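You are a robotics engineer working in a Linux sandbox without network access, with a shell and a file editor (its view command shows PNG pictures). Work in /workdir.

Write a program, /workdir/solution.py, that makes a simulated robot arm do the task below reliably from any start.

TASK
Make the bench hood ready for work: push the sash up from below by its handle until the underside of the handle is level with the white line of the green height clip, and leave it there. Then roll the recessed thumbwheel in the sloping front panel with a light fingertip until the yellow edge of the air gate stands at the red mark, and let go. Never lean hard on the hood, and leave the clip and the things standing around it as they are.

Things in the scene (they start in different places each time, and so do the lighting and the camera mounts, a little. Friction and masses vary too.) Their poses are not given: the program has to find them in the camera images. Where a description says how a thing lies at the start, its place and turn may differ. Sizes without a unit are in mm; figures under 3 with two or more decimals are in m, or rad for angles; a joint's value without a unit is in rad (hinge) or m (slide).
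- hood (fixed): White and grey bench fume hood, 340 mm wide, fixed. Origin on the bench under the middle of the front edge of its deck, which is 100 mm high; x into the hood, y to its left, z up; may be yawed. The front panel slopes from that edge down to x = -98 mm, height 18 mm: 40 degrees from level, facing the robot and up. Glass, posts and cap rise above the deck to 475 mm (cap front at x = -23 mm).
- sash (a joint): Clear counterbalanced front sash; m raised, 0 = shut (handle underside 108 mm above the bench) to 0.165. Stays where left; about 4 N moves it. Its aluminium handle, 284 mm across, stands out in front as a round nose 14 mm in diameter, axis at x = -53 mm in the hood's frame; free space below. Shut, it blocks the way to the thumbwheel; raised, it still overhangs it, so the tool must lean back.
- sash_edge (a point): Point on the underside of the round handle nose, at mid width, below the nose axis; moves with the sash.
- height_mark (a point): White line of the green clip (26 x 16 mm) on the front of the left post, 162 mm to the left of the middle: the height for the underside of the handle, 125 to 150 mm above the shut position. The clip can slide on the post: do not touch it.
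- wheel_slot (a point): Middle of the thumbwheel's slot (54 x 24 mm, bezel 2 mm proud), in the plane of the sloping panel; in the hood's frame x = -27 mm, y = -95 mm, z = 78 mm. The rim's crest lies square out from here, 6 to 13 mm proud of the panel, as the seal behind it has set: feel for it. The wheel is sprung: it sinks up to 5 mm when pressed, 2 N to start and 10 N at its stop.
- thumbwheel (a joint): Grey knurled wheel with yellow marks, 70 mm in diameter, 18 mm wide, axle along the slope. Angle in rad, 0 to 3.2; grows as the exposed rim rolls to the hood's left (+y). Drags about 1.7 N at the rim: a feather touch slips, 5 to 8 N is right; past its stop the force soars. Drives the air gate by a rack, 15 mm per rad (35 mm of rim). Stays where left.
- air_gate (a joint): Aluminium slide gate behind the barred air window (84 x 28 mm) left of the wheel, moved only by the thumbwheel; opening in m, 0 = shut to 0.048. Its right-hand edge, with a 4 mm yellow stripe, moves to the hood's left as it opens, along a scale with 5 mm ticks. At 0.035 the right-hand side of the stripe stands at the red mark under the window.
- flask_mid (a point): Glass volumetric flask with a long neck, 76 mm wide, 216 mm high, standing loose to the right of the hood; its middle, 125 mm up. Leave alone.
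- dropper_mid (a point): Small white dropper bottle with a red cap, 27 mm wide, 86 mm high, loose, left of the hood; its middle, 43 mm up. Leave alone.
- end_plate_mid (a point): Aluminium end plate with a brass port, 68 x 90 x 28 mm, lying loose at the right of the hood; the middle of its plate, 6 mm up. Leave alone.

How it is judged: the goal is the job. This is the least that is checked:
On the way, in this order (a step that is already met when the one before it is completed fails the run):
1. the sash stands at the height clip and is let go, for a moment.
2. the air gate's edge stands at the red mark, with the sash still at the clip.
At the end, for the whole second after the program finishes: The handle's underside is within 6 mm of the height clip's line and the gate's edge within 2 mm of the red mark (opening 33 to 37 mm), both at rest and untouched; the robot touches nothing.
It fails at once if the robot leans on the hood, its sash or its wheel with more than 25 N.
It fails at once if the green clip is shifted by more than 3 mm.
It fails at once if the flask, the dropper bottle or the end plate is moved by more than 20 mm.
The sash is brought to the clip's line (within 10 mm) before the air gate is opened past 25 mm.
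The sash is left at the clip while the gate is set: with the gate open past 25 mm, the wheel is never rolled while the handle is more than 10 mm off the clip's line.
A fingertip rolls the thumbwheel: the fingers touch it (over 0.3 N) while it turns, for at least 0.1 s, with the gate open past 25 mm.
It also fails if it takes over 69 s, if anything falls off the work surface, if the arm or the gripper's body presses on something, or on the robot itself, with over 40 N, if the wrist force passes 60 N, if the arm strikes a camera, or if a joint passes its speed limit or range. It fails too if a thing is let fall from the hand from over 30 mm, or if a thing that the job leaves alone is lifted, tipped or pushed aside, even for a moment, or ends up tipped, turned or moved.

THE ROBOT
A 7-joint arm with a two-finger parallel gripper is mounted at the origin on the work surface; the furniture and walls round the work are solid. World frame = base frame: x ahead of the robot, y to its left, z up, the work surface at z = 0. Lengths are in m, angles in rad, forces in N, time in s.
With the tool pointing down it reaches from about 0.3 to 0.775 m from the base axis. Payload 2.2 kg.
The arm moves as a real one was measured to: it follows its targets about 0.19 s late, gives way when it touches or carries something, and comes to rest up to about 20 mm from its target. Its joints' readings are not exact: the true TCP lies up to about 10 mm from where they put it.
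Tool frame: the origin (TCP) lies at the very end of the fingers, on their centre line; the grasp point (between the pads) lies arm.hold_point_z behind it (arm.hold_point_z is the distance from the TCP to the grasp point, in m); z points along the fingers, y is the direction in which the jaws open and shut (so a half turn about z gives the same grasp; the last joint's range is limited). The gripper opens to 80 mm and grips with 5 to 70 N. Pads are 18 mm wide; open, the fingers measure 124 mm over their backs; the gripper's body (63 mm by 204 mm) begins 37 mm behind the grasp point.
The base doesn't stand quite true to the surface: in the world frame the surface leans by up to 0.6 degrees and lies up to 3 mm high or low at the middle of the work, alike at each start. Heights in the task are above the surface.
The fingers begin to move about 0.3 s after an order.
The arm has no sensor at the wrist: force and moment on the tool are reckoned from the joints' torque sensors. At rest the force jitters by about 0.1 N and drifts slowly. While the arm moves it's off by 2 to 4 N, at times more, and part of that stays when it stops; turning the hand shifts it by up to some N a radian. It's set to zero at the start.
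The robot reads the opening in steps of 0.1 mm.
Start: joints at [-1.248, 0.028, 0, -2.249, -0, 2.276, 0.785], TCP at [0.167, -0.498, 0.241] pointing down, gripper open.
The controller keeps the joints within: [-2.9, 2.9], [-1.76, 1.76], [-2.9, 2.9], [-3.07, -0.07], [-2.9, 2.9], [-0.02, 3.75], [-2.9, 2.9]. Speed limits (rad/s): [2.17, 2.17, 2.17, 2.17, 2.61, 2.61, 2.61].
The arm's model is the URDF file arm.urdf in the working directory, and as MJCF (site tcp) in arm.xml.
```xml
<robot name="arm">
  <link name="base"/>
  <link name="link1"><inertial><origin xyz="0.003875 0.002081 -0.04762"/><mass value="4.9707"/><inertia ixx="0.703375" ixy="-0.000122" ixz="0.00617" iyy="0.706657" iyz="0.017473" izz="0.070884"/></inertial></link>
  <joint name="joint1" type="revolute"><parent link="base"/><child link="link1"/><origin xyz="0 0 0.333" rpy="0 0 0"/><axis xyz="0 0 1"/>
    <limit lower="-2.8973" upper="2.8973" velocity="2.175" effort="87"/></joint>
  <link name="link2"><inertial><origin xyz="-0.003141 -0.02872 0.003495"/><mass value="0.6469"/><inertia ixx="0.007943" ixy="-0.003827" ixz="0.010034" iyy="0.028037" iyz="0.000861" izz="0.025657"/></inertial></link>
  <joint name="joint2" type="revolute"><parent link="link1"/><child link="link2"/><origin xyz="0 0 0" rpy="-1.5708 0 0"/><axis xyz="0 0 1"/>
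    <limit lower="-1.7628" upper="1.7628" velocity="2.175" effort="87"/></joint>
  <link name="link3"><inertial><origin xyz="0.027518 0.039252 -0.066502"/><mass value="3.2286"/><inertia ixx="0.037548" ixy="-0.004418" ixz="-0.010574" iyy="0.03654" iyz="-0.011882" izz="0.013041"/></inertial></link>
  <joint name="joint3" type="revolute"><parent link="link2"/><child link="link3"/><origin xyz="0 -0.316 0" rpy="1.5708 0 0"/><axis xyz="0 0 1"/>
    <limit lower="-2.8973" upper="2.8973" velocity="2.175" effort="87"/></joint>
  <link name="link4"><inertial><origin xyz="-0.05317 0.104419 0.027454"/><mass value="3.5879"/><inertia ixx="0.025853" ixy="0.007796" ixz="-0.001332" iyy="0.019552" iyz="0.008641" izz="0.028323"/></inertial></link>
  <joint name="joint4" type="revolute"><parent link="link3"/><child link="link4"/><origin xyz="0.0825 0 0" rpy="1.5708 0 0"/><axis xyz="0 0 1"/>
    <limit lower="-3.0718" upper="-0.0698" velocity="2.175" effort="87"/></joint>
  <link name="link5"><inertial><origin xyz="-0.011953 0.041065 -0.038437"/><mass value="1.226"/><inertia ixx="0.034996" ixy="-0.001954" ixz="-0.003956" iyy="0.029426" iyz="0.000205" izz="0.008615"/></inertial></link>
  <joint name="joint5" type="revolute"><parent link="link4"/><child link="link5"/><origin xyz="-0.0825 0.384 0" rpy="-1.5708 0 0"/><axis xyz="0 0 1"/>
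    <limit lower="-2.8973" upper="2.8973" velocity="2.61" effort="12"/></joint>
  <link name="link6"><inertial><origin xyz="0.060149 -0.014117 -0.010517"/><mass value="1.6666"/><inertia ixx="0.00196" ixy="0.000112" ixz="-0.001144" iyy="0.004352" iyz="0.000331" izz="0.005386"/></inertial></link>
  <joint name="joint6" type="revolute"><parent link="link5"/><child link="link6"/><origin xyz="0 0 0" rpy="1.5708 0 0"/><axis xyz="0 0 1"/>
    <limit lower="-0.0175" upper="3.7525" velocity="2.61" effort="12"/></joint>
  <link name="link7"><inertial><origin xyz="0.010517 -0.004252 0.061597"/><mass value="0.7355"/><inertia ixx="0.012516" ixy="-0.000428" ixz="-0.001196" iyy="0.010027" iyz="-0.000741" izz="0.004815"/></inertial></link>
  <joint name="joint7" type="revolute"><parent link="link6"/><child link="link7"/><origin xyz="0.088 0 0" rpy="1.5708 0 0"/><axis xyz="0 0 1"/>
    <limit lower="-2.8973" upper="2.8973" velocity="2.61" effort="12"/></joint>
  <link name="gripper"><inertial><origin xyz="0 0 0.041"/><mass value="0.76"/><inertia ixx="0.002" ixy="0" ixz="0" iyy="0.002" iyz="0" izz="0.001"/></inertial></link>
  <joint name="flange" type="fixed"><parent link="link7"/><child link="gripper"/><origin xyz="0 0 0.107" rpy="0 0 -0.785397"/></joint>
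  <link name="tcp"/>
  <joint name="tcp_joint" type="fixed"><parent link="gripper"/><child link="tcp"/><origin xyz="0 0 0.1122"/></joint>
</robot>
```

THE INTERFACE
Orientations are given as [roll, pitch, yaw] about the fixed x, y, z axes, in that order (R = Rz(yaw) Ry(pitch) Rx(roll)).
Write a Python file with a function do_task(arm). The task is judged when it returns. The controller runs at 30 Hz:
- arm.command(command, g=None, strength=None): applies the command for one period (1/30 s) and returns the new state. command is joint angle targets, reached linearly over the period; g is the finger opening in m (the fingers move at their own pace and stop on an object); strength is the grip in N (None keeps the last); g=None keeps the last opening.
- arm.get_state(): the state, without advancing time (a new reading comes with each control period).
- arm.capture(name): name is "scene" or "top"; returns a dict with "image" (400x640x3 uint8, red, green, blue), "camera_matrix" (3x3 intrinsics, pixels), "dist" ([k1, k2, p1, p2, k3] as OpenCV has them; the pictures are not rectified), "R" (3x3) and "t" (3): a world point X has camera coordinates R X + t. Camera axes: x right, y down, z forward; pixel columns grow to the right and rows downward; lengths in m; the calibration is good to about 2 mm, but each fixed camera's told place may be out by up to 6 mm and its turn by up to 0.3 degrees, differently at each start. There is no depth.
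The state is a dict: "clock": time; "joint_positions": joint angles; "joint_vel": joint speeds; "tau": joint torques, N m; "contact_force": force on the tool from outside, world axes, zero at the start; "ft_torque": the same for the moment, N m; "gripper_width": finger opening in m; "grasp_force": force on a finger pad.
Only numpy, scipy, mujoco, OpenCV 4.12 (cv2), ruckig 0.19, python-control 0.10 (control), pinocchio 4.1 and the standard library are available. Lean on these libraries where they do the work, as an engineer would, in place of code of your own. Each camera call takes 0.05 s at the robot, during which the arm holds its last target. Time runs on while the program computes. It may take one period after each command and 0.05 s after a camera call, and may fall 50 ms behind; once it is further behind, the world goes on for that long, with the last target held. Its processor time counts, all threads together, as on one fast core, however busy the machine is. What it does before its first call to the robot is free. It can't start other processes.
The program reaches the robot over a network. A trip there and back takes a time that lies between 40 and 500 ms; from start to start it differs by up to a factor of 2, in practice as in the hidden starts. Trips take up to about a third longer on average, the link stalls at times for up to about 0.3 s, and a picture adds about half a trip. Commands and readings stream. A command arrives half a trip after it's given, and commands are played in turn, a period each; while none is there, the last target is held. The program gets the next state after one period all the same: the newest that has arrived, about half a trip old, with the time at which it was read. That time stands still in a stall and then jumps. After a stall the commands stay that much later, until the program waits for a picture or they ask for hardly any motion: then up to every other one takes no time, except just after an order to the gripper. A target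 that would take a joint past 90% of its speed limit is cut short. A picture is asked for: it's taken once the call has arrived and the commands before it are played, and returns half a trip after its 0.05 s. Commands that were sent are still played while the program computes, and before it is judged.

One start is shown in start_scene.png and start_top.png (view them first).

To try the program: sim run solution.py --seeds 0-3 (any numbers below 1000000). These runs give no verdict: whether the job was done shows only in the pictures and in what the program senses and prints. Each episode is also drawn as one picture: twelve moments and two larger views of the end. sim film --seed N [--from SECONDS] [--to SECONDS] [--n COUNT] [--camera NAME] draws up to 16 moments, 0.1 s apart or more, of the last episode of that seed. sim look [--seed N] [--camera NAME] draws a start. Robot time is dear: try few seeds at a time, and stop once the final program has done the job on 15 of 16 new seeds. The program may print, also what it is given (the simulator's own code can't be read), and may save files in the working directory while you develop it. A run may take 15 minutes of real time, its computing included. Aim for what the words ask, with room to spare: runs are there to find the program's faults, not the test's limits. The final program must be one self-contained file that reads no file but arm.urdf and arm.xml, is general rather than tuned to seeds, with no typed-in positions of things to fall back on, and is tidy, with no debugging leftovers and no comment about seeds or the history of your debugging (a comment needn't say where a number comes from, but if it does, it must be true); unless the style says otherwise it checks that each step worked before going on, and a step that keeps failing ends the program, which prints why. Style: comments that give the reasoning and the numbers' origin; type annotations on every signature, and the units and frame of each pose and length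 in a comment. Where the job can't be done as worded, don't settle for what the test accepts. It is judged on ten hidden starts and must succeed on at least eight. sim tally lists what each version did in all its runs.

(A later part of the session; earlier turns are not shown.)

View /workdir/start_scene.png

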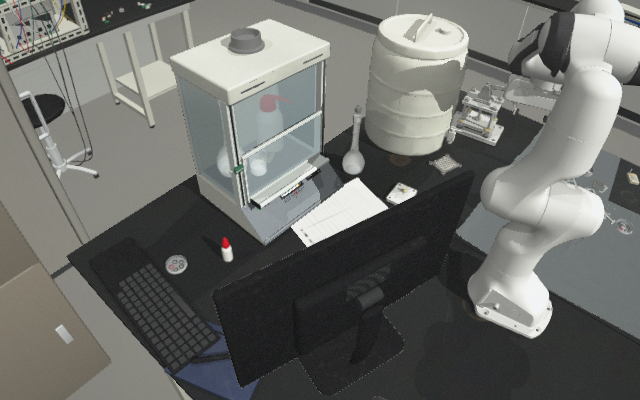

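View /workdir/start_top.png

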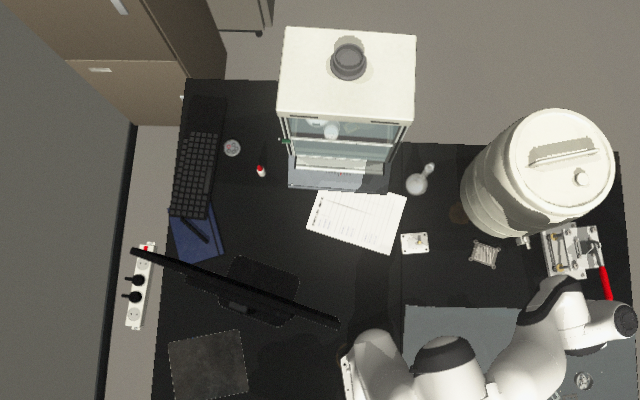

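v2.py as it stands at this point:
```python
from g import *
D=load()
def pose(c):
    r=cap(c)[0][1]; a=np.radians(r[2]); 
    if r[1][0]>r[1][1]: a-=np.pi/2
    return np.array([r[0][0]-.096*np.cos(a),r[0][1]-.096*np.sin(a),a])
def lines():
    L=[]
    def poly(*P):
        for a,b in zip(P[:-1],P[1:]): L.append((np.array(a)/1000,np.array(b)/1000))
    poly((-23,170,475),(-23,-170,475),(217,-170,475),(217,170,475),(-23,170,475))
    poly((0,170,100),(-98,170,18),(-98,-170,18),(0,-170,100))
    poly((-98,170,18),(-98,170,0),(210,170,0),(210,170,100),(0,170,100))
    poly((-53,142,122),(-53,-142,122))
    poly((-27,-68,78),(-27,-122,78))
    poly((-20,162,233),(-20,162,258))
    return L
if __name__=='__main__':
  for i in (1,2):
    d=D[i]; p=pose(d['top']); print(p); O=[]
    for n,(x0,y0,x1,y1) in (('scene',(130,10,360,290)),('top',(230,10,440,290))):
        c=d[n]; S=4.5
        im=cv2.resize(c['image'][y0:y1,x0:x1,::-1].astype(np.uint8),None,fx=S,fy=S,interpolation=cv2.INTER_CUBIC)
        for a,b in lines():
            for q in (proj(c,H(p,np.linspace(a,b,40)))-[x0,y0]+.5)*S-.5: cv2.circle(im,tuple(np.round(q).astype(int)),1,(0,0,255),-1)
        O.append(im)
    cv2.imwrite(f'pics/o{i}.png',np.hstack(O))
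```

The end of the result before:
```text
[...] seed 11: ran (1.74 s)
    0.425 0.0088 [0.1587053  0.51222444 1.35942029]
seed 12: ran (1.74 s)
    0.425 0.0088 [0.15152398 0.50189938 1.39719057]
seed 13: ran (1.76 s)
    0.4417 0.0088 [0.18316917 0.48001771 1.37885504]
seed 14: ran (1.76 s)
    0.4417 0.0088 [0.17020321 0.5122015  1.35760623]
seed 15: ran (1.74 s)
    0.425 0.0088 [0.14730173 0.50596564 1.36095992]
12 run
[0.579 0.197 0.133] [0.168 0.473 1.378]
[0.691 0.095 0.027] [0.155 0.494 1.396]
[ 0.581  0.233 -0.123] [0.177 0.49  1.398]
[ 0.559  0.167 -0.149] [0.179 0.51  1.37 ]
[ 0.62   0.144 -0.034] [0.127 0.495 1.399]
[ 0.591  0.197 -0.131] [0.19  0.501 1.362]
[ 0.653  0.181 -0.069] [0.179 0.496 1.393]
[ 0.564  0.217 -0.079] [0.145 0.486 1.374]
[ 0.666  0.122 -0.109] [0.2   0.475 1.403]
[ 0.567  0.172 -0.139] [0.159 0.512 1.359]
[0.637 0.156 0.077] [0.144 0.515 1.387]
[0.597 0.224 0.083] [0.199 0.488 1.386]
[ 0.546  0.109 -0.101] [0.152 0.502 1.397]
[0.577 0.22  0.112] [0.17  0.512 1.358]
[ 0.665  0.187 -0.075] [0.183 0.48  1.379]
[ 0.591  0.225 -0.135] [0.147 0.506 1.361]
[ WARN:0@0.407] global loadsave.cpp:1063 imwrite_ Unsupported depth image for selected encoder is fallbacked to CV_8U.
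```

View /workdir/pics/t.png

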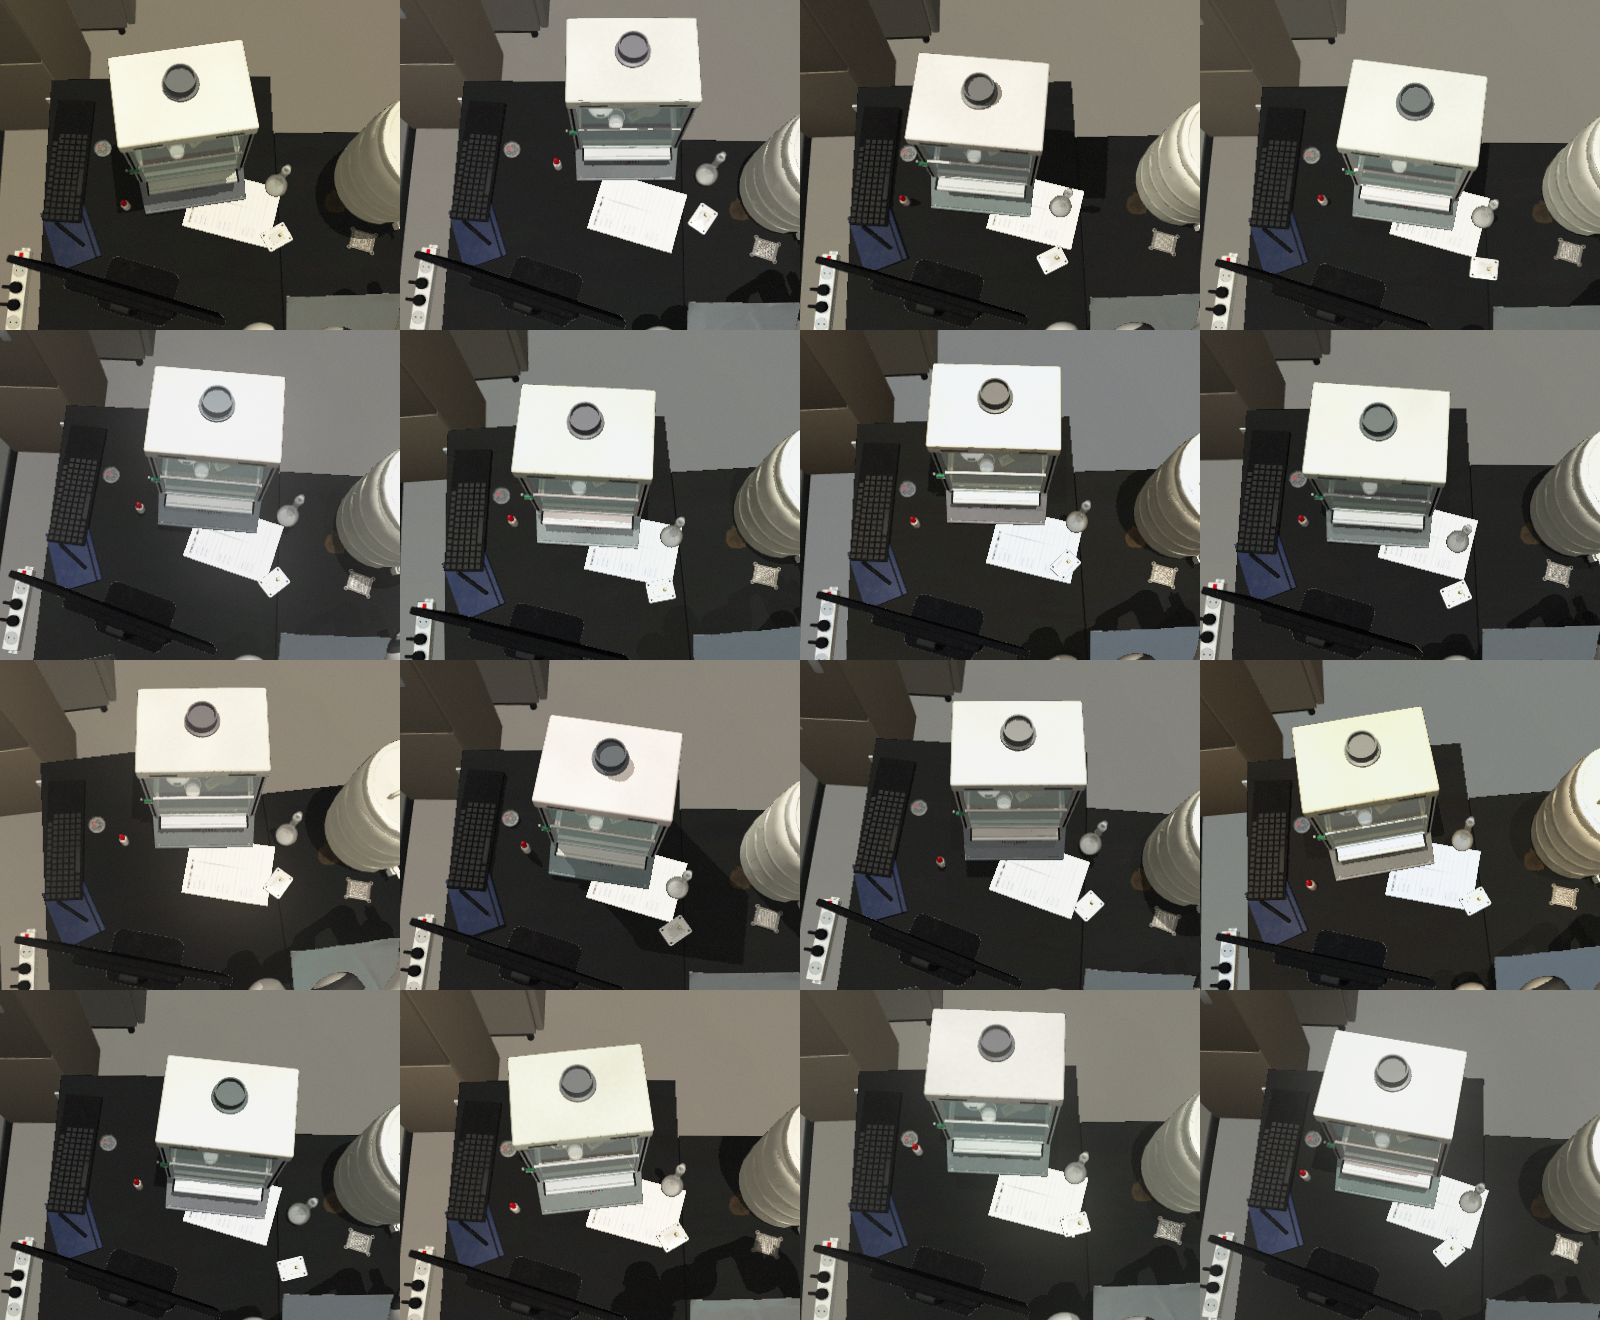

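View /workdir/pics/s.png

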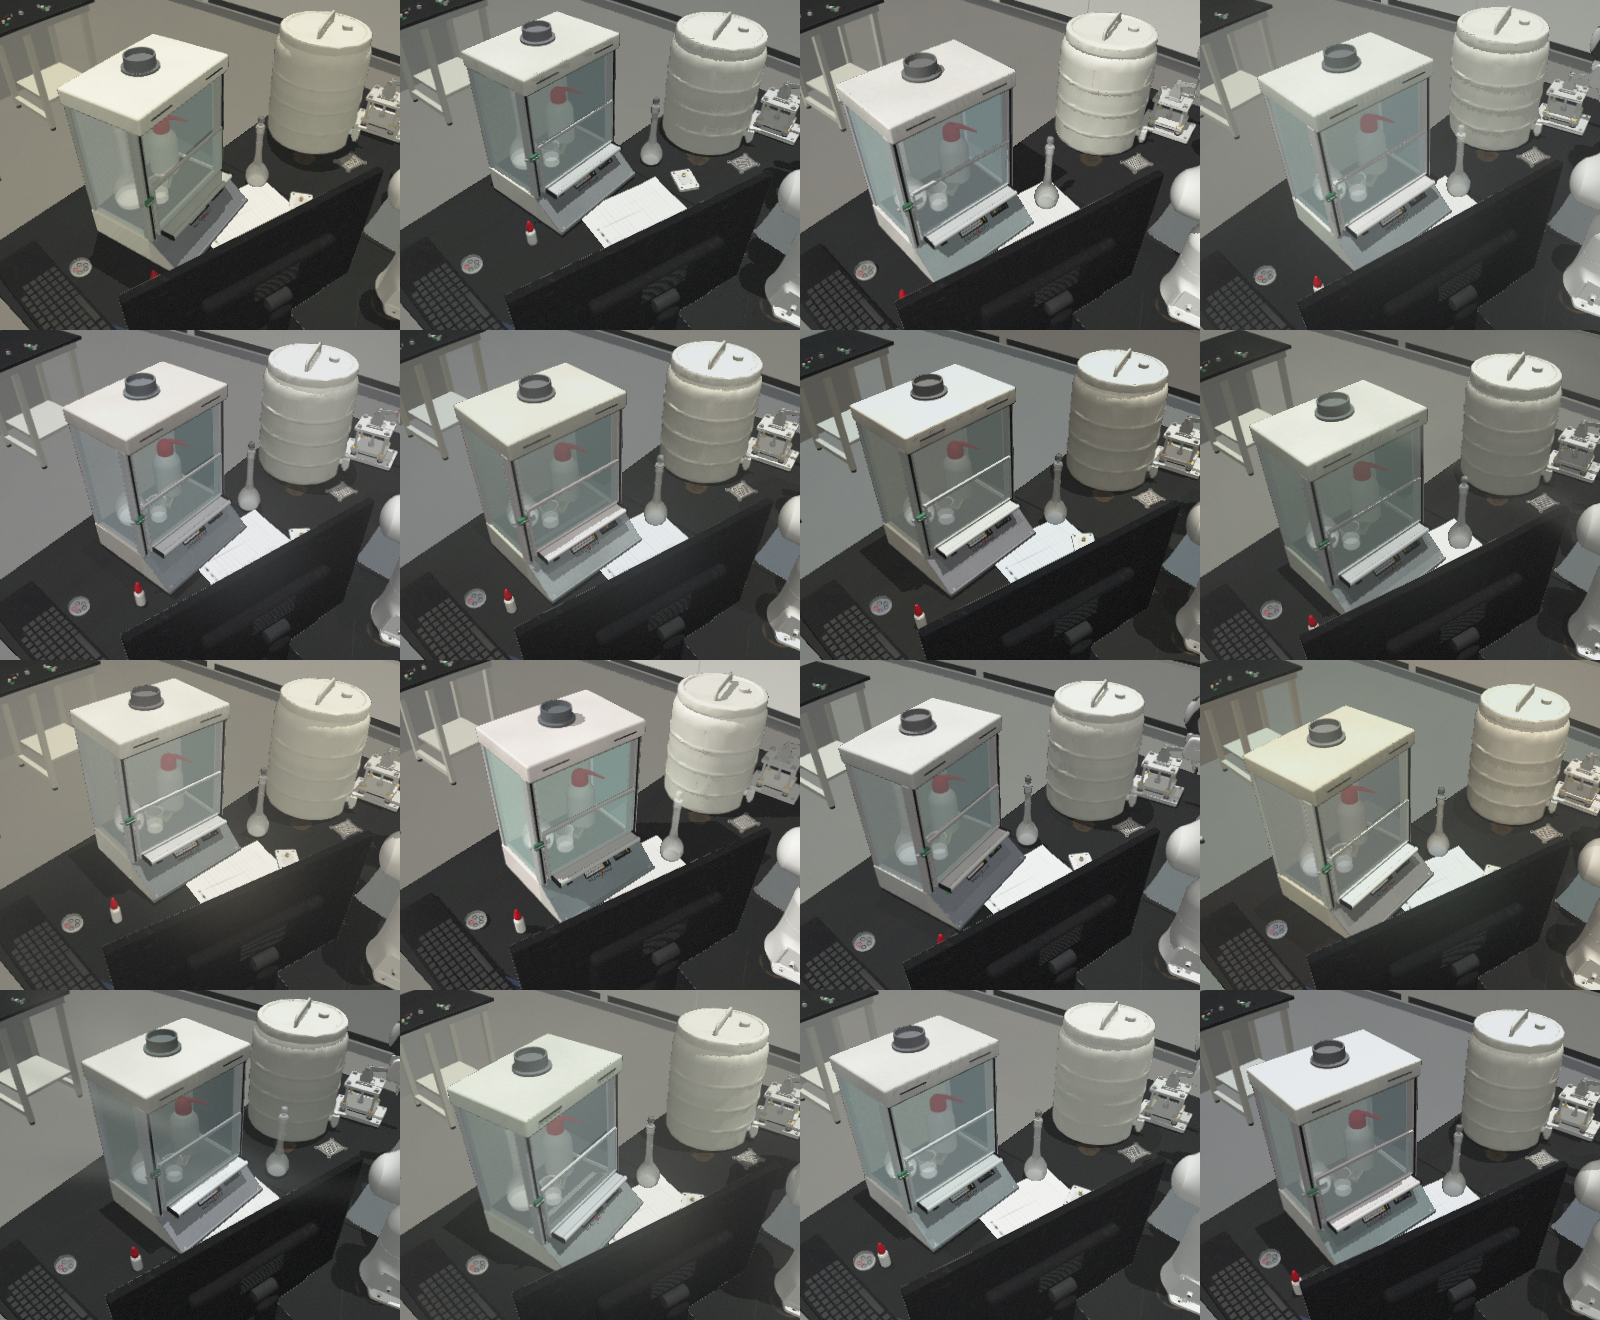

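```bash
cd /workdir; cat > e.py <<'E'
from v2 import *
from scipy.spatial.transform import Rotation as Rot
# name: cam, a, b, out direction (points to the darker side for sign +1), kind
E={
't_back':('top',(215,-155,473),(215,155,473),(1,0,0),1),
't_left':('top',(-10,168,473),(200,168,473),(0,1,0),1),
't_right':('top',(-10,-168,473),(200,-168,473),(0,-1,0),1),
't_front':('top',(-21,-155,473),(-21,155,473),(-1,0,0),1),
't_pl':('top',(-90,170,25),(-25,170,79),(0,1,0),1),
't_pr':('top',(-90,-170,25),(-25,-170,79),(0,-1,0),0),
't_pf':('top',(-98,-160,10),(-98,160,10),(-1,0,0),0),
's_back':('scene',(215,30,473),(215,155,473),(1,0,0),1),
's_back2':('scene',(215,-155,473),(215,-90,473),(1,0,0),1),
's_right':('scene',(-10,-168,473),(200,-168,473),(0,-1,0),1),
's_capl':('scene',(10,170,435),(190,170,435),(0,0,-1),1),
's_capf':('scene',(-23,-140,435),(-23,140,435),(0,0,-1),1),
's_basel':('scene',(-60,170,2),(195,170,2),(0,0,-1),1),
's_slopel':('scene',(-80,170,33),(-10,170,92),(-1,0,1),0),
's_sloper':('scene',(-92,-170,23),(-55,-170,54),(0,-1,0),0),
's_groovel':('scene',(-3,162,115),(-3,162,420),(0,1,0),2),
's_groover':('scene',(-3,-162,200),(-3,-162,410),(0,1,0),2),
}
def camhood(c,p,e):
    # p: x,y,z,rx,ry,yaw ; e: camera error
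    Rh=Rot.from_euler('xyz',p[3:6]).as_matrix(); o=-c['R'].T@c['t']+e[:3]; R=Rot.from_rotvec(e[3:]).as_matrix()@c['R']
    return dict(c,R=R@Rh,t=R@(p[:3]-o))
def pts(k,off):
    n,a,b,o,s=E[k]; a=np.array(a)/1e3;b=np.array(b)/1e3; o=np.array(o)/np.linalg.norm(o)
    return np.linspace(a,b,max(5,int(np.linalg.norm(b-a)/.012)))+o*off.get(k,0),(b-a)/np.linalg.norm(b-a),o
def find(c,k,off,w):
    P,t,o=pts(k,off); u=proj(c,P); tt=proj(c,P+t*1e-3)-u; tt/=np.linalg.norm(tt,axis=1)[:,None]
    nn=np.c_[-tt[:,1],tt[:,0]]; nn*=np.sign(((proj(c,P+o*1e-3)-u)*nn).sum(1))[:,None]
    s=np.arange(-w-1.5,w+1.51,.25); q=u[:,None,None]+s[None,:,None,None]*nn[:,None,None]+np.arange(-2,3)[None,None,:,None]*tt[:,None,None]
    v=map_coordinates(c['gray'],[q[...,1],q[...,0]],order=1,mode='nearest').mean(2)
    kind=E[k][4]
    if kind==2: g=np.minimum(v[:,:-12],v[:,12:])*.5+(v[:,:-12]+v[:,12:])*.25-v[:,6:-6]
    else:
        g=v[:,3:-9]-v[:,9:-3]
        if kind==0: g=abs(g)
    from scipy.ndimage import gaussian_filter1d
    g=gaussian_filter1d(g,1.5,axis=1)
    s=s[6:-6]; i=g.argmax(1); ok=(i>0)&(i<len(s)-1)&(g.max(1)>6); i=np.clip(i,1,len(s)-2); r=np.arange(len(i))
    dl=.5*(g[r,i-1]-g[r,i+1])/np.minimum(g[r,i-1]-2*g[r,i]+g[r,i+1],-1e-6)
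    return ok,u+(s[i]+.25*np.clip(dl,-1,1))[:,None]*nn,nn
SIG=np.array([1,1,.002,.005,.005,1]+[.003]*3+[.002]*3+[.003]*3+[.002]*3)
def cams(d,x): return {'top':camhood(d['top'],x[:6],x[6:12]),'scene':camhood(d['scene'],x[:6],x[12:18])}
def res(d,x,M,off):
    C=cams(d,x); return {k:(((proj(C[E[k][0]],pts(k,off)[0])-m)*nn).sum(1))[ok] for k,(ok,m,nn) in M.items()}
def rob(r): return np.sign(r)*np.sqrt(np.log1p((r/.4)**2))*.5
def fit(d,off,x=None,ws=(8,4,2,1.5)):
    for n in d: d[n]['gray']=d[n]['image'].mean(2)
    p=pose(d['top']); x0=np.r_[p[0],p[1],0,0,0,p[2],np.zeros(12)]
    if x is None: x=x0
    for w in ws:
        C=cams(d,x); M={k:find(C[E[k][0]],k,off,w) for k in E if w<6 or E[k][4]>0 and 'cap' not in k}
        f=lambda x:np.r_[np.concatenate([rob(r/max(1,w/2)) for r in res(d,x,M,off).values()]),(x-x0)/SIG]
        x=least_squares(f,x,x_scale=.003).x
    return x,M,x0
if __name__=='__main__':
    off={}; X=[None]*len(D)
    for it in range(4):
        F=[fit(d,off,x,(8,4,2.5) if it==0 else (2,)) for d,x in zip(D,X)]; K=list(E)
        # joint step with Schur complement
        A=np.eye(len(K))/.002**2; b=-np.array([off.get(k,0) for k in K])/.002**2
        for d,(x,M,x0) in zip(D,F):
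            def f(z): return np.r_[np.concatenate(list(res(d,z[:18],M,dict(zip(K,z[18:]))).values())),(z[:18]-x0)/SIG]
            z=np.r_[x,[off.get(k,0) for k in K]]; r=f(z); J=np.array([(f(z+1e-6*e)-r)/1e-6 for e in np.eye(len(z))]).T
            w=np.ones(len(r)); w[:-18]=(.5/.4)**2/(1+(r[:-18]/.4)**2)
            Hh=J.T@(J*w[:,None]); g=-J.T@(w*r); G=Hh[18:,:18]@np.linalg.inv(Hh[:18,:18])
            A+=Hh[18:,18:]-G@Hh[:18,18:]; b+=g[18:]-G@g[:18]
        dl=np.linalg.solve(A,b); off={k:off.get(k,0)+v for k,v in zip(K,dl)}; X=[f[0] for f in F]
        print({k:round(float(v)*1e3,1) for k,v in off.items()})
    F=[fit(d,off) for d in D]
    print(' '.join(f'{k:>9}' for k in E))
    for d,(x,M,x0) in zip(D,F):
        r=res(d,x,M,off); print(' '.join(f'{np.median(v) if len(v) else 9:5.2f}/{len(v):<3d}' for v in r.values()))
    for x,M,x0 in F: print(np.round((x-x0)*1e3,1).tolist())
    pickle.dump((off,[f[0] for f in F]),open('data/fit.pk','wb'))
E
time python e.py
```

```text
{'t_back': 0.8, 't_left': 1.3, 't_right': -0.5, 't_front': 0.0, 't_pl': 1.0, 't_pr': -1.1, 't_pf': -0.6, 's_back': -0.2, 's_back2': -0.1, 's_right': -3.5, 's_capl': 1.1, 's_capf': -2.0, 's_basel': -3.0, 's_slopel': -0.6, 's_sloper': -1.6, 's_groovel': -2.8, 's_groover': -0.9}
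{'t_back': 0.8, 't_left': 1.4, 't_right': -0.4, 't_front': 0.0, 't_pl': 0.8, 't_pr': -1.0, 't_pf': -0.9, 's_back': 0.4, 's_back2': 0.5, 's_right': -3.2, 's_capl': 0.9, 's_capf': -2.6, 's_basel': -4.1, 's_slopel': -1.5, 's_sloper': -2.4, 's_groovel': -3.2, 's_groover': -1.0}
{'t_back': 0.9, 't_left': 1.3, 't_right': -0.3, 't_front': -0.1, 't_pl': 0.7, 't_pr': -0.9, 't_pf': -1.0, 's_back': 0.6, 's_back2': 0.7, 's_right': -2.9, 's_capl': 0.6, 's_capf': -2.7, 's_basel': -5.0, 's_slopel': -3.1, 's_sloper': -2.5, 's_groovel': -3.5, 's_groover': -1.2}
{'t_back': 0.9, 't_left': 1.2, 't_right': -0.2, 't_front': -0.1, 't_pl': 0.6, 't_pr': -0.8, 't_pf': -1.1, 's_back': 0.6, 's_back2': 0.8, 's_right': -2.8, 's_capl': 0.5, 's_capf': -2.8, 's_basel': -5.3, 's_slopel': -3.8, 's_sloper': -2.5, 's_groovel': -3.6, 's_groover': -1.3}
   t_back    t_left   t_right   t_front      t_pl      t_pr      t_pf    s_back   s_back2   s_right    s_capl    s_capf   s_basel  s_slopel  s_sloper s_groovel s_groover
 0.03/25  -0.11/17  -0.12/17  -0.01/25  -0.05/7    0.00/7    0.02/26  -0.13/10  -0.02/5    0.39/17  -0.09/15   0.16/23   0.14/20   0.65/6    0.72/5    0.19/24   0.07/17 
 0.03/25  -0.05/17  -0.01/17   0.01/25  -0.05/7   -0.11/7   -0.00/23  -0.12/10  -0.17/5    0.03/17  -0.10/13  -0.02/23   0.05/21   0.06/7    0.25/5    0.01/24   0.02/17 
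-0.07/25  -0.02/17  -0.06/17  -0.01/25  -0.12/7   -0.16/7    0.03/26   0.24/10   0.01/5   -0.09/17   0.07/15  -0.03/23   0.06/21   0.73/7   -0.11/5   -0.08/24  -0.08/17 
-0.04/25  -0.07/17   0.10/17  -0.00/25   0.20/7   -0.04/7   -0.07/26  -0.01/10   0.15/5   -0.03/17   0.09/12  -0.07/23  -0.01/21   9.00/0   -0.03/5   -0.02/24  -0.03/17 
-0.09/25  -0.08/17   0.05/17  -0.07/25   0.16/7   -0.13/7    0.09/26  -0.03/10   0.06/5    0.11/17   0.14/5    0.04/23  -0.03/21   1.03/2    0.05/5    0.04/24   0.10/17 
 0.06/25   0.01/17  -0.03/17  -0.01/25  -0.01/7    0.21/7    0.15/26   0.14/10   0.01/5   -0.08/17   9.00/0    0.05/23   0.01/21   0.12/7   -0.19/5    0.04/24  -0.07/17 
-0.08/25   0.19/17   0.11/17  -0.19/25  -0.08/7    0.19/7    0.15/26   0.09/10   0.02/5   -0.00/17  -0.20/2    0.04/23   0.00/21   0.02/7   -0.09/5    0.05/25  -0.13/17 
-0.02/25  -0.01/17  -0.09/17  -0.06/25  -0.10/7    0.08/7    0.09/26   0.10/10   0.18/5   -0.01/17   9.00/0    0.08/23   0.12/19   0.20/5   -0.04/5   -0.05/24   0.11/17 
 0.03/25   0.14/17   0.03/17   0.06/25  -0.11/7    0.19/7    0.05/26  -0.05/10   0.01/5   -0.08/17  -0.04/12  -0.11/23   0.03/21   9.00/0   -0.01/5   -0.04/24  -0.03/17 
 0.03/25  -0.05/17   0.10/17   0.03/25   0.03/7    0.03/7   -0.07/26  -0.00/10   0.04/5   -0.02/17   0.01/15   0.01/23   0.04/21   0.25/7    0.00/5    0.02/24  -0.03/17 
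 0.02/25  -0.07/17   0.16/17   0.04/25   0.20/7   -0.18/7   -0.06/26  -0.28/10  -0.05/5    0.13/17   0.02/14   0.05/23  -0.06/21   0.06/4    0.60/5    0.09/25   0.12/17 
 0.01/25  -0.03/17  -0.18/17  -0.03/25  -0.08/7    0.01/7    0.20/26   0.07/10  -0.25/5    0.09/17  -0.14/4    0.12/23   0.02/20  -0.03/5    0.30/5    0.02/23   0.12/17 
-0.06/25   0.02/17  -0.01/17  -0.02/25   0.08/7    0.10/7   -0.03/26  -0.10/10  -0.11/5    0.06/17   9.00/0   -0.07/23   0.03/21   0.13/5   -0.02/3    0.06/24  -0.07/17 
 0.04/25  -0.13/17  -0.09/17  -0.03/25   0.11/7   -0.20/7    0.06/26   0.00/10  -0.11/5    0.21/17  -0.01/12   0.11/23   0.09/19   0.16/5    0.58/5    0.06/23   0.10/17 
 0.06/25   0.01/17  -0.04/17   0.05/25  -0.11/7   -0.01/7    0.03/26  -0.04/10  -0.02/5   -0.14/17   9.00/0   -0.12/23  -0.02/21  -0.17/6   -0.04/5   -0.07/24   0.01/17 
 0.02/25  -0.06/17  -0.03/17   0.08/25  -0.04/7    0.00/7   -0.02/26   0.08/10   0.09/5   -0.12/17   0.27/5   -0.04/23   0.09/21   0.12/6    0.07/5   -0.09/24  -0.09/17 
[2.2, -3.7, -1.1, 2.2, 2.9, 0.9, 2.2, -2.4, 0.6, -0.8, -1.3, 0.2, -2.2, 2.4, 1.9, -0.5, 0.3, -0.7]
[-0.0, 0.2, 0.2, -3.9, 0.2, -2.6, 0.0, 1.2, -0.3, -0.4, 1.0, -0.2, -0.0, -1.2, -0.1, 0.2, -0.3, 0.2]
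[-6.6, 1.9, -0.4, 1.6, 1.0, -0.7, -2.1, 1.5, -3.2, 1.3, 0.5, 0.2, 2.1, -1.5, 4.2, -2.1, 0.2, -0.1]
[-7.9, -1.2, 0.3, 0.0, 4.0, -0.3, -3.2, -1.4, -2.0, 1.1, 0.2, -0.5, 3.2, 1.4, 1.4, -1.5, 1.2, 0.9]
[-0.3, 0.7, 1.2, -0.9, 0.6, -2.7, 1.9, 0.2, -1.1, -0.0, 1.2, -0.6, -1.9, -0.2, -1.8, -0.4, -0.5, 0.2]
[2.4, -0.6, -1.2, -1.2, 3.4, 1.1, 1.7, -0.0, 3.7, -0.9, -0.2, 1.0, -1.7, 0.0, -0.9, 0.4, -0.4, -1.6]
[4.3, -1.4, -1.2, -1.8, 0.3, 1.3, 2.2, 0.6, 3.0, -0.5, -0.1, 0.9, -2.2, -0.6, -0.4, 0.2, -0.4, -1.8]
[-4.2, -0.1, -0.5, -0.7, 0.2, -6.7, -0.8, 0.2, -1.0, 1.7, -0.3, -0.8, 0.8, -0.2, 2.2, -1.5, 1.7, -0.2]
[0.6, -0.1, -0.7, 1.1, -0.7, -0.6, -0.8, 0.7, 1.3, -0.4, -0.7, 0.2, 0.8, -0.7, 0.2, 0.7, 0.2, -0.1]
[-0.4, -1.6, -0.6, -2.8, 4.8, -1.9, 0.6, -0.0, 0.6, -1.2, -0.1, -0.1, -0.6, 0.0, 0.8, 0.0, 0.1, -0.2]
[-7.4, -0.5, -0.1, 2.4, 3.4, 4.2, -3.7, -1.0, 0.2, 1.4, 0.7, 0.1, 3.7, 1.0, 0.1, -1.7, 0.9, 0.5]
[1.3, -1.3, 0.6, -0.6, 1.8, 0.4, 2.0, 0.1, 0.0, -0.8, -0.2, 0.4, -2.0, -0.1, -1.5, 1.0, -0.5, -0.7]
[-1.8, -3.3, 0.0, -0.2, 0.9, 0.5, -0.4, -1.6, -0.1, -0.1, -1.2, 0.4, 0.4, 1.6, 0.0, 0.8, 0.5, -0.3]
[-0.2, -2.3, 0.1, 0.6, 2.1, -2.5, 0.9, -1.6, -0.6, -0.3, -0.0, -0.9, -0.9, 1.6, 0.3, -0.6, 0.4, 0.7]
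[-5.1, -1.7, 0.5, -1.1, -1.1, -0.9, -2.8, -0.2, -1.1, 1.0, -0.6, -0.0, 2.8, 0.2, -0.1, 0.6, 1.0, 0.3]
[-3.4, -2.8, -0.6, 0.2, 1.5, -5.8, -1.4, -1.7, -2.0, -0.1, -1.1, -0.7, 1.4, 1.7, 3.2, -0.6, 1.1, 1.1]

real	0m21.429s
user	0m21.827s
sys	0m0.248s
```

```bash
cd /workdir; cat > r.py <<'E'
from e import *
off,X=pickle.load(open('data/fit.pk','rb'))
C=[cams(d,x) for d,x in zip(D,X)]
S=np.array([np.cos(np.radians(40)),0,np.sin(np.radians(40))]); N=np.array([-S[2],0,S[0]]); Y=np.array([0,1.,0])
def plane(o,u,v,ur,vr,st=.00025):
    a=np.arange(ur[0],ur[1],-st); b=np.arange(vr[0],vr[1],-st)
    return np.array(o)+a[None,:,None]*u+b[:,None,None]*v
def grid(im,ur,vr,st=.00025):
    im=np.clip(im,0,255).astype(np.uint8)[...,::-1].copy()
    for a in range(-200,500,10):
        x=int((ur[0]-a/1e3)/st); cv2.line(im,(x,0),(x,8),(0,255,255)); 
        if a%20==0: cv2.putText(im,str(a),(x-10,20),0,.4,(0,255,255))
        y=int((vr[0]-a/1e3)/st); cv2.line(im,(0,y),(8,y),(0,255,255)); cv2.putText(im,str(a),(10,y+4),0,.4,(0,255,255))
    return im
if __name__=='__main__':
    ur,vr=(.19,-.19),(.04,-.11); P=plane((-.027,0,.0775),Y,S,ur,vr)
    cv2.imwrite('pics/a.png',np.vstack([grid(1.4*np.mean([samp(c[n],P) for c in C],0),ur,vr) for n in('scene','top')]))
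    ur,vr=(.2,.12),(.29,.2); P=plane((-.012,0,0),Y,np.array([0,0,1.]),ur,vr)
    I=[grid(1.4*samp(c['scene'],P,3),ur,vr) for c in C]
    cv2.imwrite('pics/b.png',np.vstack([np.hstack(I[i:i+4]) for i in range(0,16,4)]))
E
python r.py
```

View /workdir/pics/a.png

View /workdir/pics/b.png

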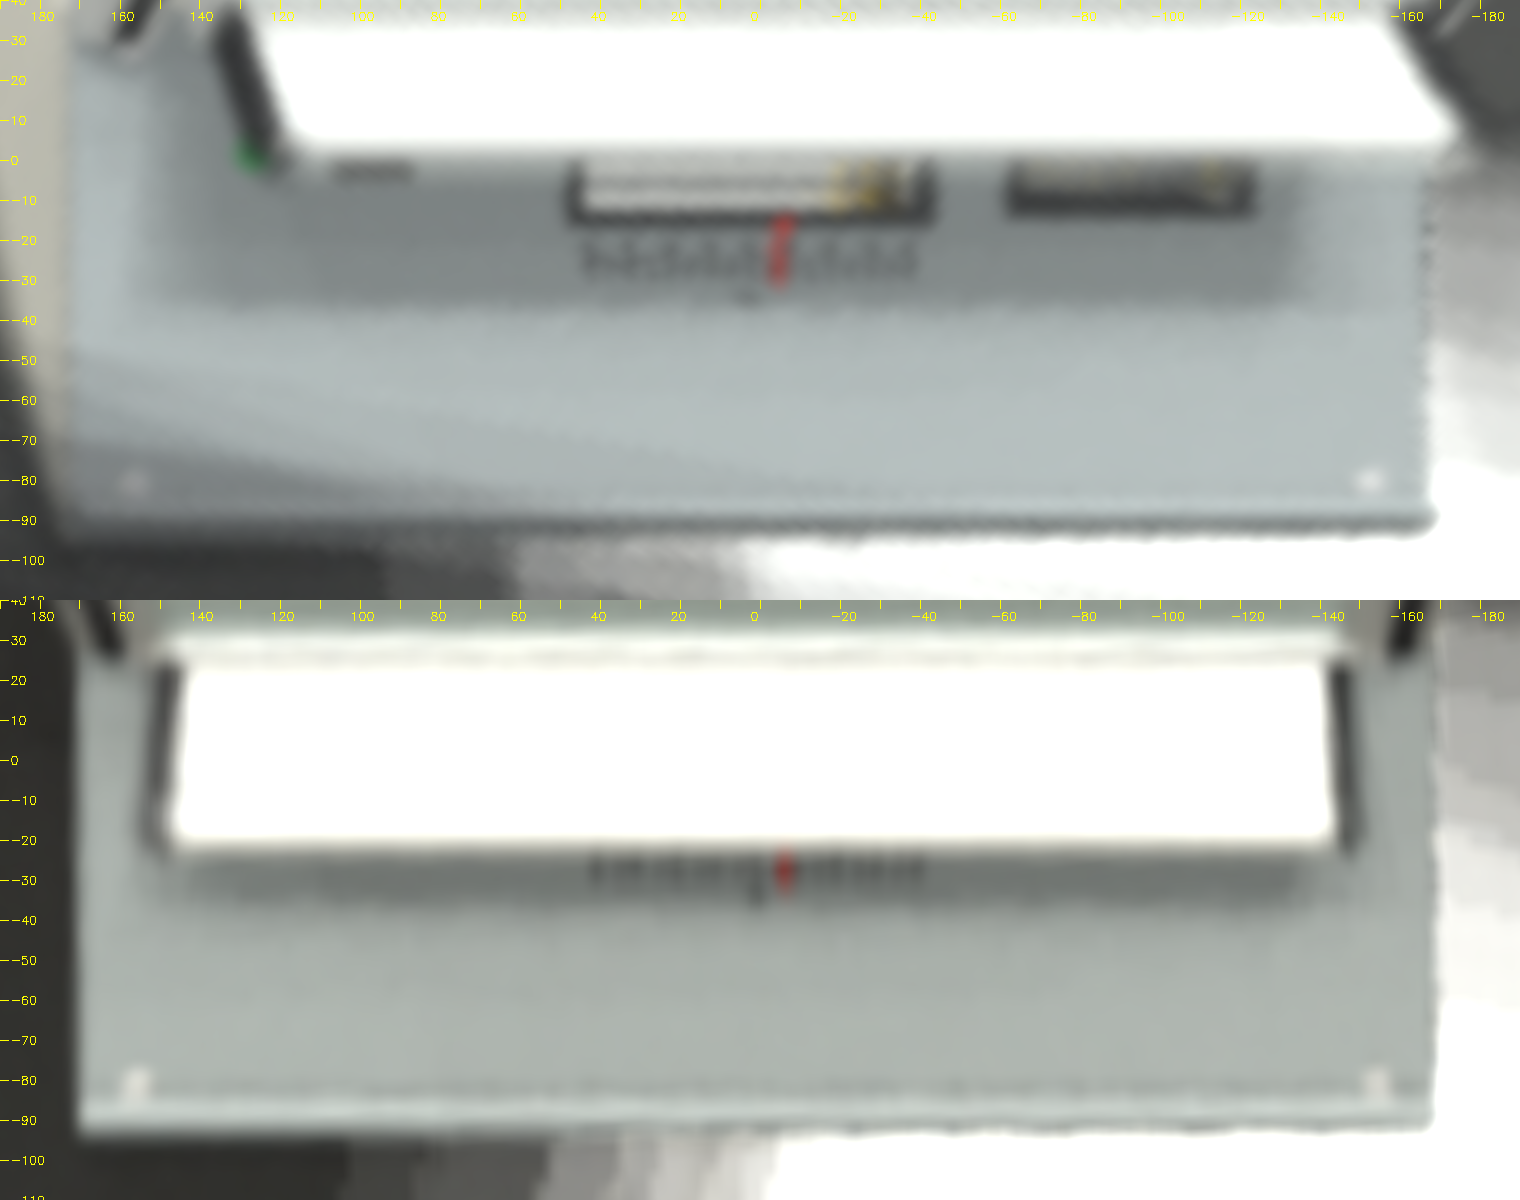

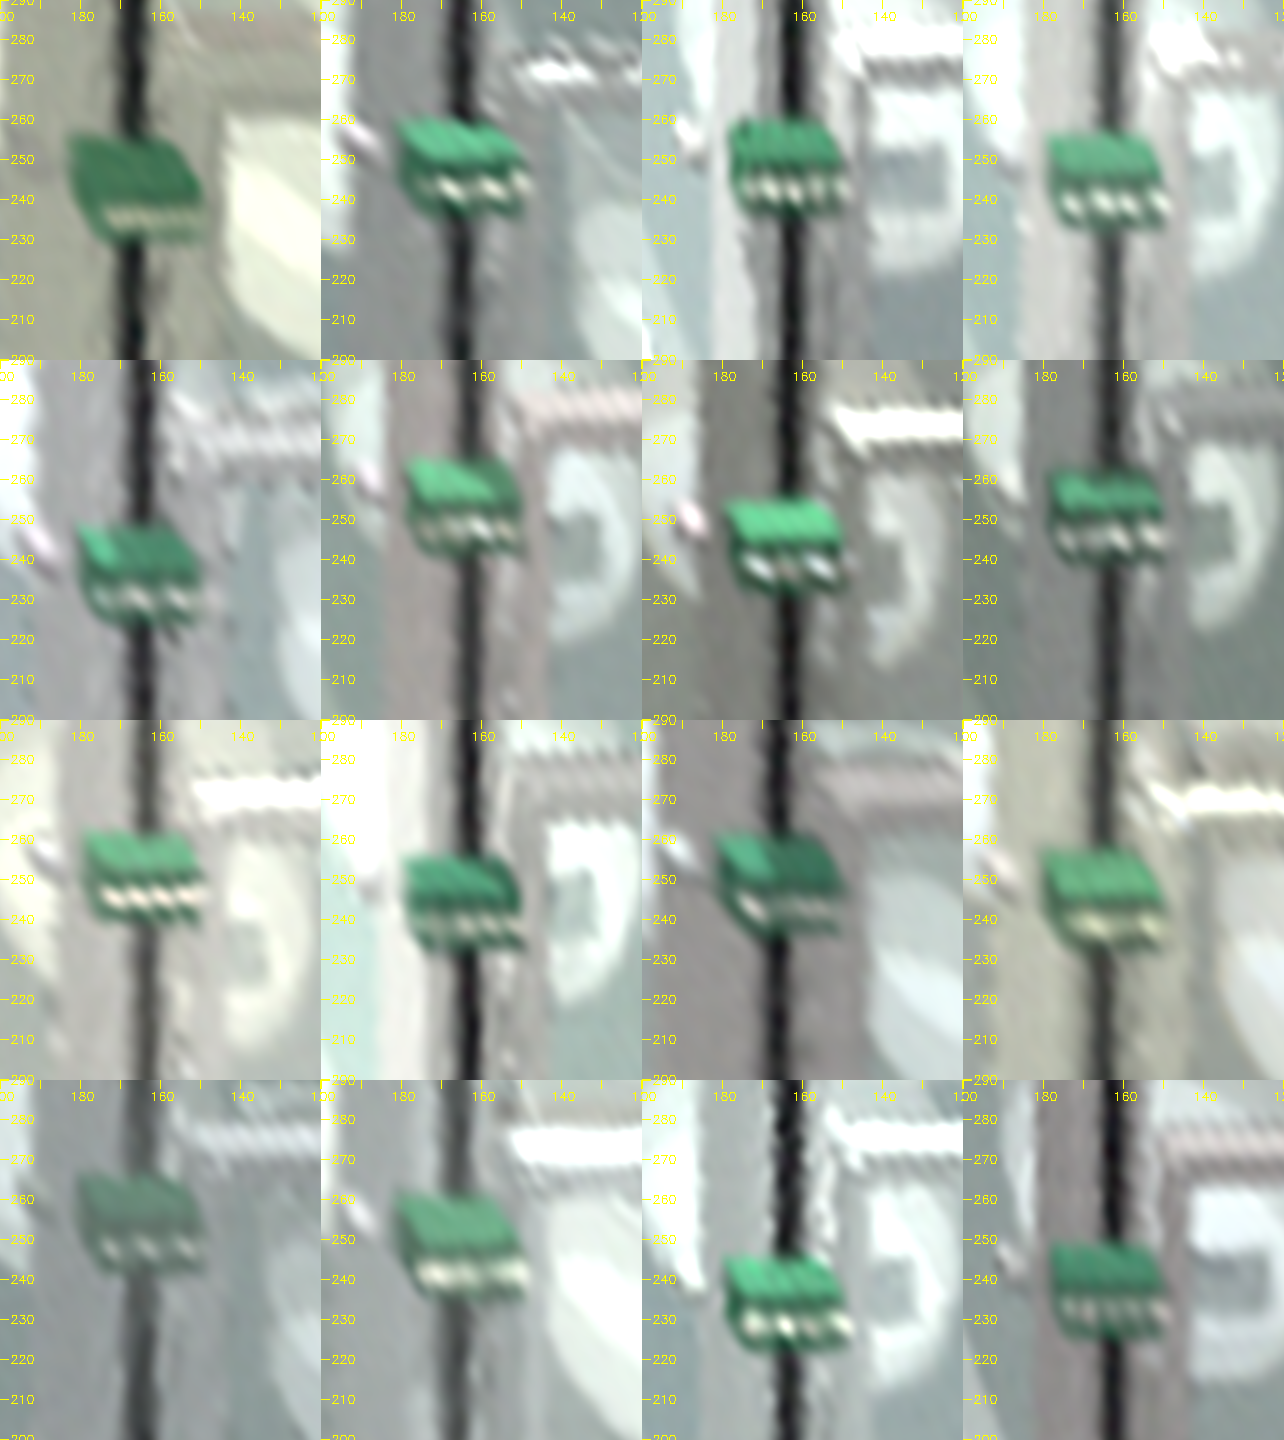

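```bash
cd /workdir; cat > b.py <<'E'
from r import *
from scipy.ndimage import gaussian_filter1d
P0=dict(xg=-6,yg=160,wc=170,xb=217,r=5,zc=435,wp=170,wb=170,zb=0,bz=4,xf=-16,tpf=0,tf=0,ht=0,hs=0,ut=0,vt=0,us=0,vs=0,cw=13,sr=0,zl=0)
SG=dict(xg=10,yg=5,wc=3,xb=5,r=3,zc=5,wp=1,wb=2,zb=2,bz=2,xf=10,tpf=3,tf=3,ht=1,hs=1,ut=.5,vt=.5,us=.5,vs=.5,cw=.3,sr=1,zl=.5)
def pan(y,s,n): return np.array([-27,0,77.4])+y*Y+s*S+n*N
def model(p,cs,z):
    G={}
    def add(k,n,a,b,o,kind,ch='gray',r=0,m=None):
        a=np.array(a,float)/1e3;b=np.array(b,float)/1e3;o=np.array(o)/np.linalg.norm(o); t=(b-a)/np.linalg.norm(b-a); P=np.linspace(a,b,m or 12)
        if r:
            e=np.cross(t,-cs[n]['R'].T@cs[n]['t']-a); e/=np.linalg.norm(e); e*=np.sign(e@o); P=P+e*r/1e3; o=e
        G[k]=(n,P,t,o,kind,ch)
    r=p['r'];w=p['wc']-r;xb=p['xb']-r;zt=475-r
    for n in('top','scene'):
        k=n[0]
        add(k+'back',n,(xb,-155,zt),(xb,-90,zt),(1,0,1),1,r=r,m=6);add(k+'back2',n,(xb,50,zt),(xb,155,zt),(1,0,1),1,r=r,m=8)
        add(k+'right',n,(-10,-w,zt),(200,-w,zt),(0,-1,.3),1,r=r)
        add(k+'gl',n,(p['xg'],p['yg'],115),(p['xg'],p['yg'],210),(0,1,0),2,m=8);add(k+'gl2',n,(p['xg'],p['yg'],290),(p['xg'],p['yg'],400),(0,1,0),2,m=8)
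        add(k+'gr',n,(p['xg'],-p['yg'],200),(p['xg'],-p['yg'],400),(0,1,0),2)
        add(k+'red',n,pan(-7,-24,.3),pan(-7,-28,.3),(0,1,0),2,'nred',m=4)
        add(k+'h',n,(-53,-120,115),(-53,120,115),(-1,0,-.5),1,r=7+p['h'+k])
        add(k+'pr',n,pan(-p['wp']+(p['sr'] if k=='s' else 0),-80,0),pan(-p['wp']+(p['sr'] if k=='s' else 0),-30,0),(0,-1,0),0,m=5)
    add('tleft','top',(-10,w,zt),(200,w,zt),(0,1,0),1,r=r)
    add('tfront','top',(-21+p['tf'],-155,473),(-21+p['tf'],155,473),(-1,0,0),1)
    add('tpl','top',pan(p['wp'],-80,0),pan(p['wp'],0,0),(0,1,0),1,m=6)
    add('tpf','top',(-98+p['tpf'],-160,10),(-98+p['tpf'],160,10),(-1,0,0),0)
    add('scapl','scene',(10,p['wc'],p['zc']),(190,p['wc'],p['zc']),(0,0,-1),1)
    add('scapf','scene',(-23,-140,p['zc']),(-23,140,p['zc']),(0,0,-1),1)
    add('sbase','scene',(-60,p['wb'],p['zb']),(195,p['wb'],p['zb']),(0,0,-1),1)
    b=p['bz']
    add('swl','scene',pan(42+b,-13,0),pan(42+b,-6,0),-Y,1,m=3);add('swr','scene',pan(-42-b,-13,2),pan(-42-b,-6,2),Y,1,m=3)
    add('ssl','scene',pan(-68+b,-12,0),pan(-68+b,-6,0),-Y,1,m=3);add('ssr','scene',pan(-122-b,-12,2),pan(-122-b,-6,2),Y,1,m=3)
    add('swb','scene',pan(40,-14-b,0),pan(5,-14-b,0),S,1,m=4);add('ssb','scene',pan(-70,-12-b,0),pan(-118,-12-b,0),S,1,m=4)
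    xf=p['xf'];cw=p['cw']
    add('sline','scene',(xf,153,z),(xf,171,z),(0,0,1),2,'nr',m=8)
    add('scb','scene',(xf,153,z-8),(xf,171,z-8),(0,0,-1),1,'green',m=4)
    add('scr','scene',(xf,162-cw,z-6),(xf,162-cw,z+6),(0,-1,0),1,'green',m=3)
    add('tcb','top',(xf,155,z-8),(xf,169,z-8),(-1,0,0),1,'green',m=3)
    add('tcr','top',(xf+2,162-cw,z+8),(xf+8,162-cw,z+8),(0,-1,0),1,'green',m=2)
    add('tcl','top',(xf+2,162+cw,z+8),(xf+8,162+cw,z+8),(0,1,0),1,'green',m=2)
    return G
def pj(c,n,p,P): return proj(c,P)+[p['u'+n[0]],p['v'+n[0]]]
def find2(cs,p,g,w):
    n,P,t,o,kind,ch=g; c=cs[n]; u=pj(c,n,p,P); tt=pj(c,n,p,P+t*1e-3)-u; tt/=np.linalg.norm(tt,axis=1)[:,None]
    nn=np.c_[-tt[:,1],tt[:,0]]; nn*=np.sign(((pj(c,n,p,P+o*1e-3)-u)*nn).sum(1))[:,None]
    s=np.arange(-w-1.5,w+1.51,.25); q=u[:,None,None]+s[None,:,None,None]*nn[:,None,None]+np.arange(-1,2)[None,None,:,None]*tt[:,None,None]
    v=map_coordinates(c[ch],[q[...,1],q[...,0]],order=1,mode='nearest').mean(2)
    if kind==2: g=(v[:,:-12]+v[:,12:])*.5-v[:,6:-6]
    else:
        g=v[:,4:-8]-v[:,8:-4]
        if kind==0: g=abs(g)
    g=gaussian_filter1d(g,1.5,axis=1)
    s=s[6:-6]; i=g.argmax(1); ok=(i>0)&(i<len(s)-1)&(g.max(1)>5); i=np.clip(i,1,len(s)-2); r=np.arange(len(i))
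    dl=.5*(g[r,i-1]-g[r,i+1])/np.minimum(g[r,i-1]-2*g[r,i]+g[r,i+1],-1e-6)
    return ok,u+(s[i]+.25*np.clip(dl,-1,1))[:,None]*nn,nn
if __name__=='__main__':
  for d in D:
    for c in d.values():
        im=c['image']; c['gray']=im.mean(2); c['nred']=im[...,1]-im[...,0]; c['nr']=-im[...,0]; c['green']=im[...,1]-.5*(im[...,0]+im[...,2])
  Z=np.array([235,243,243,239,230,248,238,246,245,240,243,239,248,241,229,233])+4.
  XX=[np.r_[x,z/1e3] for x,z in zip(X,Z)]; K=list(P0); p=dict(P0); sg=np.array([SG[k] for k in K]); p0=np.array([P0[k] for k in K],float)
  for it in range(7):
    pv=np.array([p[k] for k in K],float); A=np.diag(1/sg**2); b=-(pv-p0)/sg**2; keep=[]; RR={}
    for d,x in zip(D,XX):
        cs=cams(d,x); M={k:find2(cs,p,g,2.5 if it<2 else 1.5) for k,g in model(p,cs,x[18]*1e3).items()}
        x0=np.r_[x[:2],0,0,0,x[5],np.zeros(12)]
        def f(z,dic=False):
            q=dict(zip(K,z[19:])); cs=cams(d,z[:18]); G=model(q,cs,z[18]*1e3)
            R={k:((pj(cs[G[k][0]],G[k][0],q,G[k][1])-m)*nn).sum(1)[ok] for k,(ok,m,nn) in M.items()}
            return R if dic else np.r_[np.concatenate(list(R.values())),(z[:18]-x0)/SIG]
        z=np.r_[x,pv]; r=f(z); J=np.array([(f(z+1e-6*e)-r)/1e-6 for e in np.eye(len(z))]).T
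        for k,v in f(z,True).items(): RR.setdefault(k,[]).append(np.median(v) if len(v) else np.nan)
        w=np.ones(len(r)); w[:-18]=3/(1+(r[:-18]/(.8 if it<2 else .4))**2)
        Hh=J.T@(J*w[:,None]); g=-J.T@(w*r); Hi=np.linalg.inv(Hh[:19,:19]+1e-3*np.eye(19)); G=Hh[19:,:19]@Hi
        A+=Hh[19:,19:]-G@Hh[:19,19:]; b+=g[19:]-G@g[:19]; keep.append((Hi,g[:19],Hh[:19,19:]))
    dl=np.linalg.solve(A,b); p=dict(zip(K,pv+dl)); XX=[x+Hi@(g-B@dl) for x,(Hi,g,B) in zip(XX,keep)]
  print({k:(round(float(v),2),round(float(s),2)) for (k,v),s in zip(p.items(),np.sqrt(np.diag(np.linalg.inv(A))))})
  for k,v in RR.items(): print(k,np.round(np.nanmedian(v),2),np.round(np.nanstd(v),2),np.isnan(v).sum(),end=' | ')
  print(np.round([x[18]*1e3 for x in XX],1)); print(np.round(np.mean(XX,0)*1e3,1)); print(np.round(np.std(XX,0)*1e3,1))
  pickle.dump((p,XX),open('data/fit2.pk','wb'))
E
time python b.py
```

```text
{'xg': (-10.45, 0.23), 'yg': (159.81, 0.12), 'wc': (169.07, 0.18), 'xb': (214.98, 0.47), 'r': (6.12, 0.83), 'zc': (436.11, 0.34), 'wp': (170.06, 0.18), 'wb': (166.65, 0.69), 'zb': (5.19, 1.51), 'bz': (4.21, 0.15), 'xf': (-14.66, 0.51), 'tpf': (-1.14, 0.41), 'tf': (-2.37, 0.37), 'ht': (-1.55, 0.35), 'hs': (-3.55, 0.28), 'ut': (-0.1, 0.31), 'vt': (-0.18, 0.36), 'us': (0.05, 0.35), 'vs': (0.44, 0.33), 'cw': (13.14, 0.25), 'sr': (-0.21, 0.32), 'zl': (0.0, 0.5)}
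tback 0.01 0.09 0 | tback2 0.02 0.1 0 | tright 0.03 0.08 0 | tgl -0.02 0.05 0 | tgl2 0.05 0.06 0 | tgr 0.04 0.06 0 | tred -0.07 0.1 0 | th 0.03 0.19 0 | tpr -0.03 0.1 0 | sback -0.03 0.11 0 | sback2 0.0 0.11 0 | sright 0.01 0.07 0 | sgl -0.0 0.07 0 | sgl2 0.0 0.05 0 | sgr -0.01 0.07 0 | sred 0.14 0.07 0 | sh 0.19 0.54 3 | spr -0.03 0.13 0 | tleft -0.04 0.09 0 | tfront 0.0 0.07 0 | tpl 0.0 0.08 0 | tpf 0.06 0.12 0 | scapl -0.03 0.39 3 | scapf 0.02 0.08 0 | sbase -0.0 0.12 0 | swl 0.08 0.14 0 | swr -0.05 0.1 0 | ssl -0.08 0.1 0 | ssr -0.13 0.14 0 | swb 0.13 0.12 0 | ssb -0.05 0.07 0 | sline 0.06 0.04 0 | scb 0.13 0.07 2 | scr 0.08 0.3 1 | tcb 0.04 0.22 0 | tcr 0.97 0.18 11 | tcl -0.71 0.24 0 | [235.8 243.9 244.8 241.1 232.5 250.1 239.7 247.3 247.4 240.5 243.7 240.7
 249.  242.3 230.6 233.8]
[ 6.057e+02  1.777e+02  0.000e+00 -2.000e-01  1.600e+00 -4.460e+01
  1.000e-01  1.000e-01 -4.000e-01  0.000e+00 -0.000e+00  2.000e-01
 -1.000e-01 -1.000e-01  4.000e-01 -2.000e-01  0.000e+00 -4.000e-01
  2.415e+02]
[43.5 41.9  0.7  1.8  1.5 94.7  1.9  1.2  1.8  1.1  0.8  0.7  1.9  1.2
  1.6  1.1  0.7  0.9  5.7]

real	0m8.580s
user	0m9.010s
sys	0m0.084s
```

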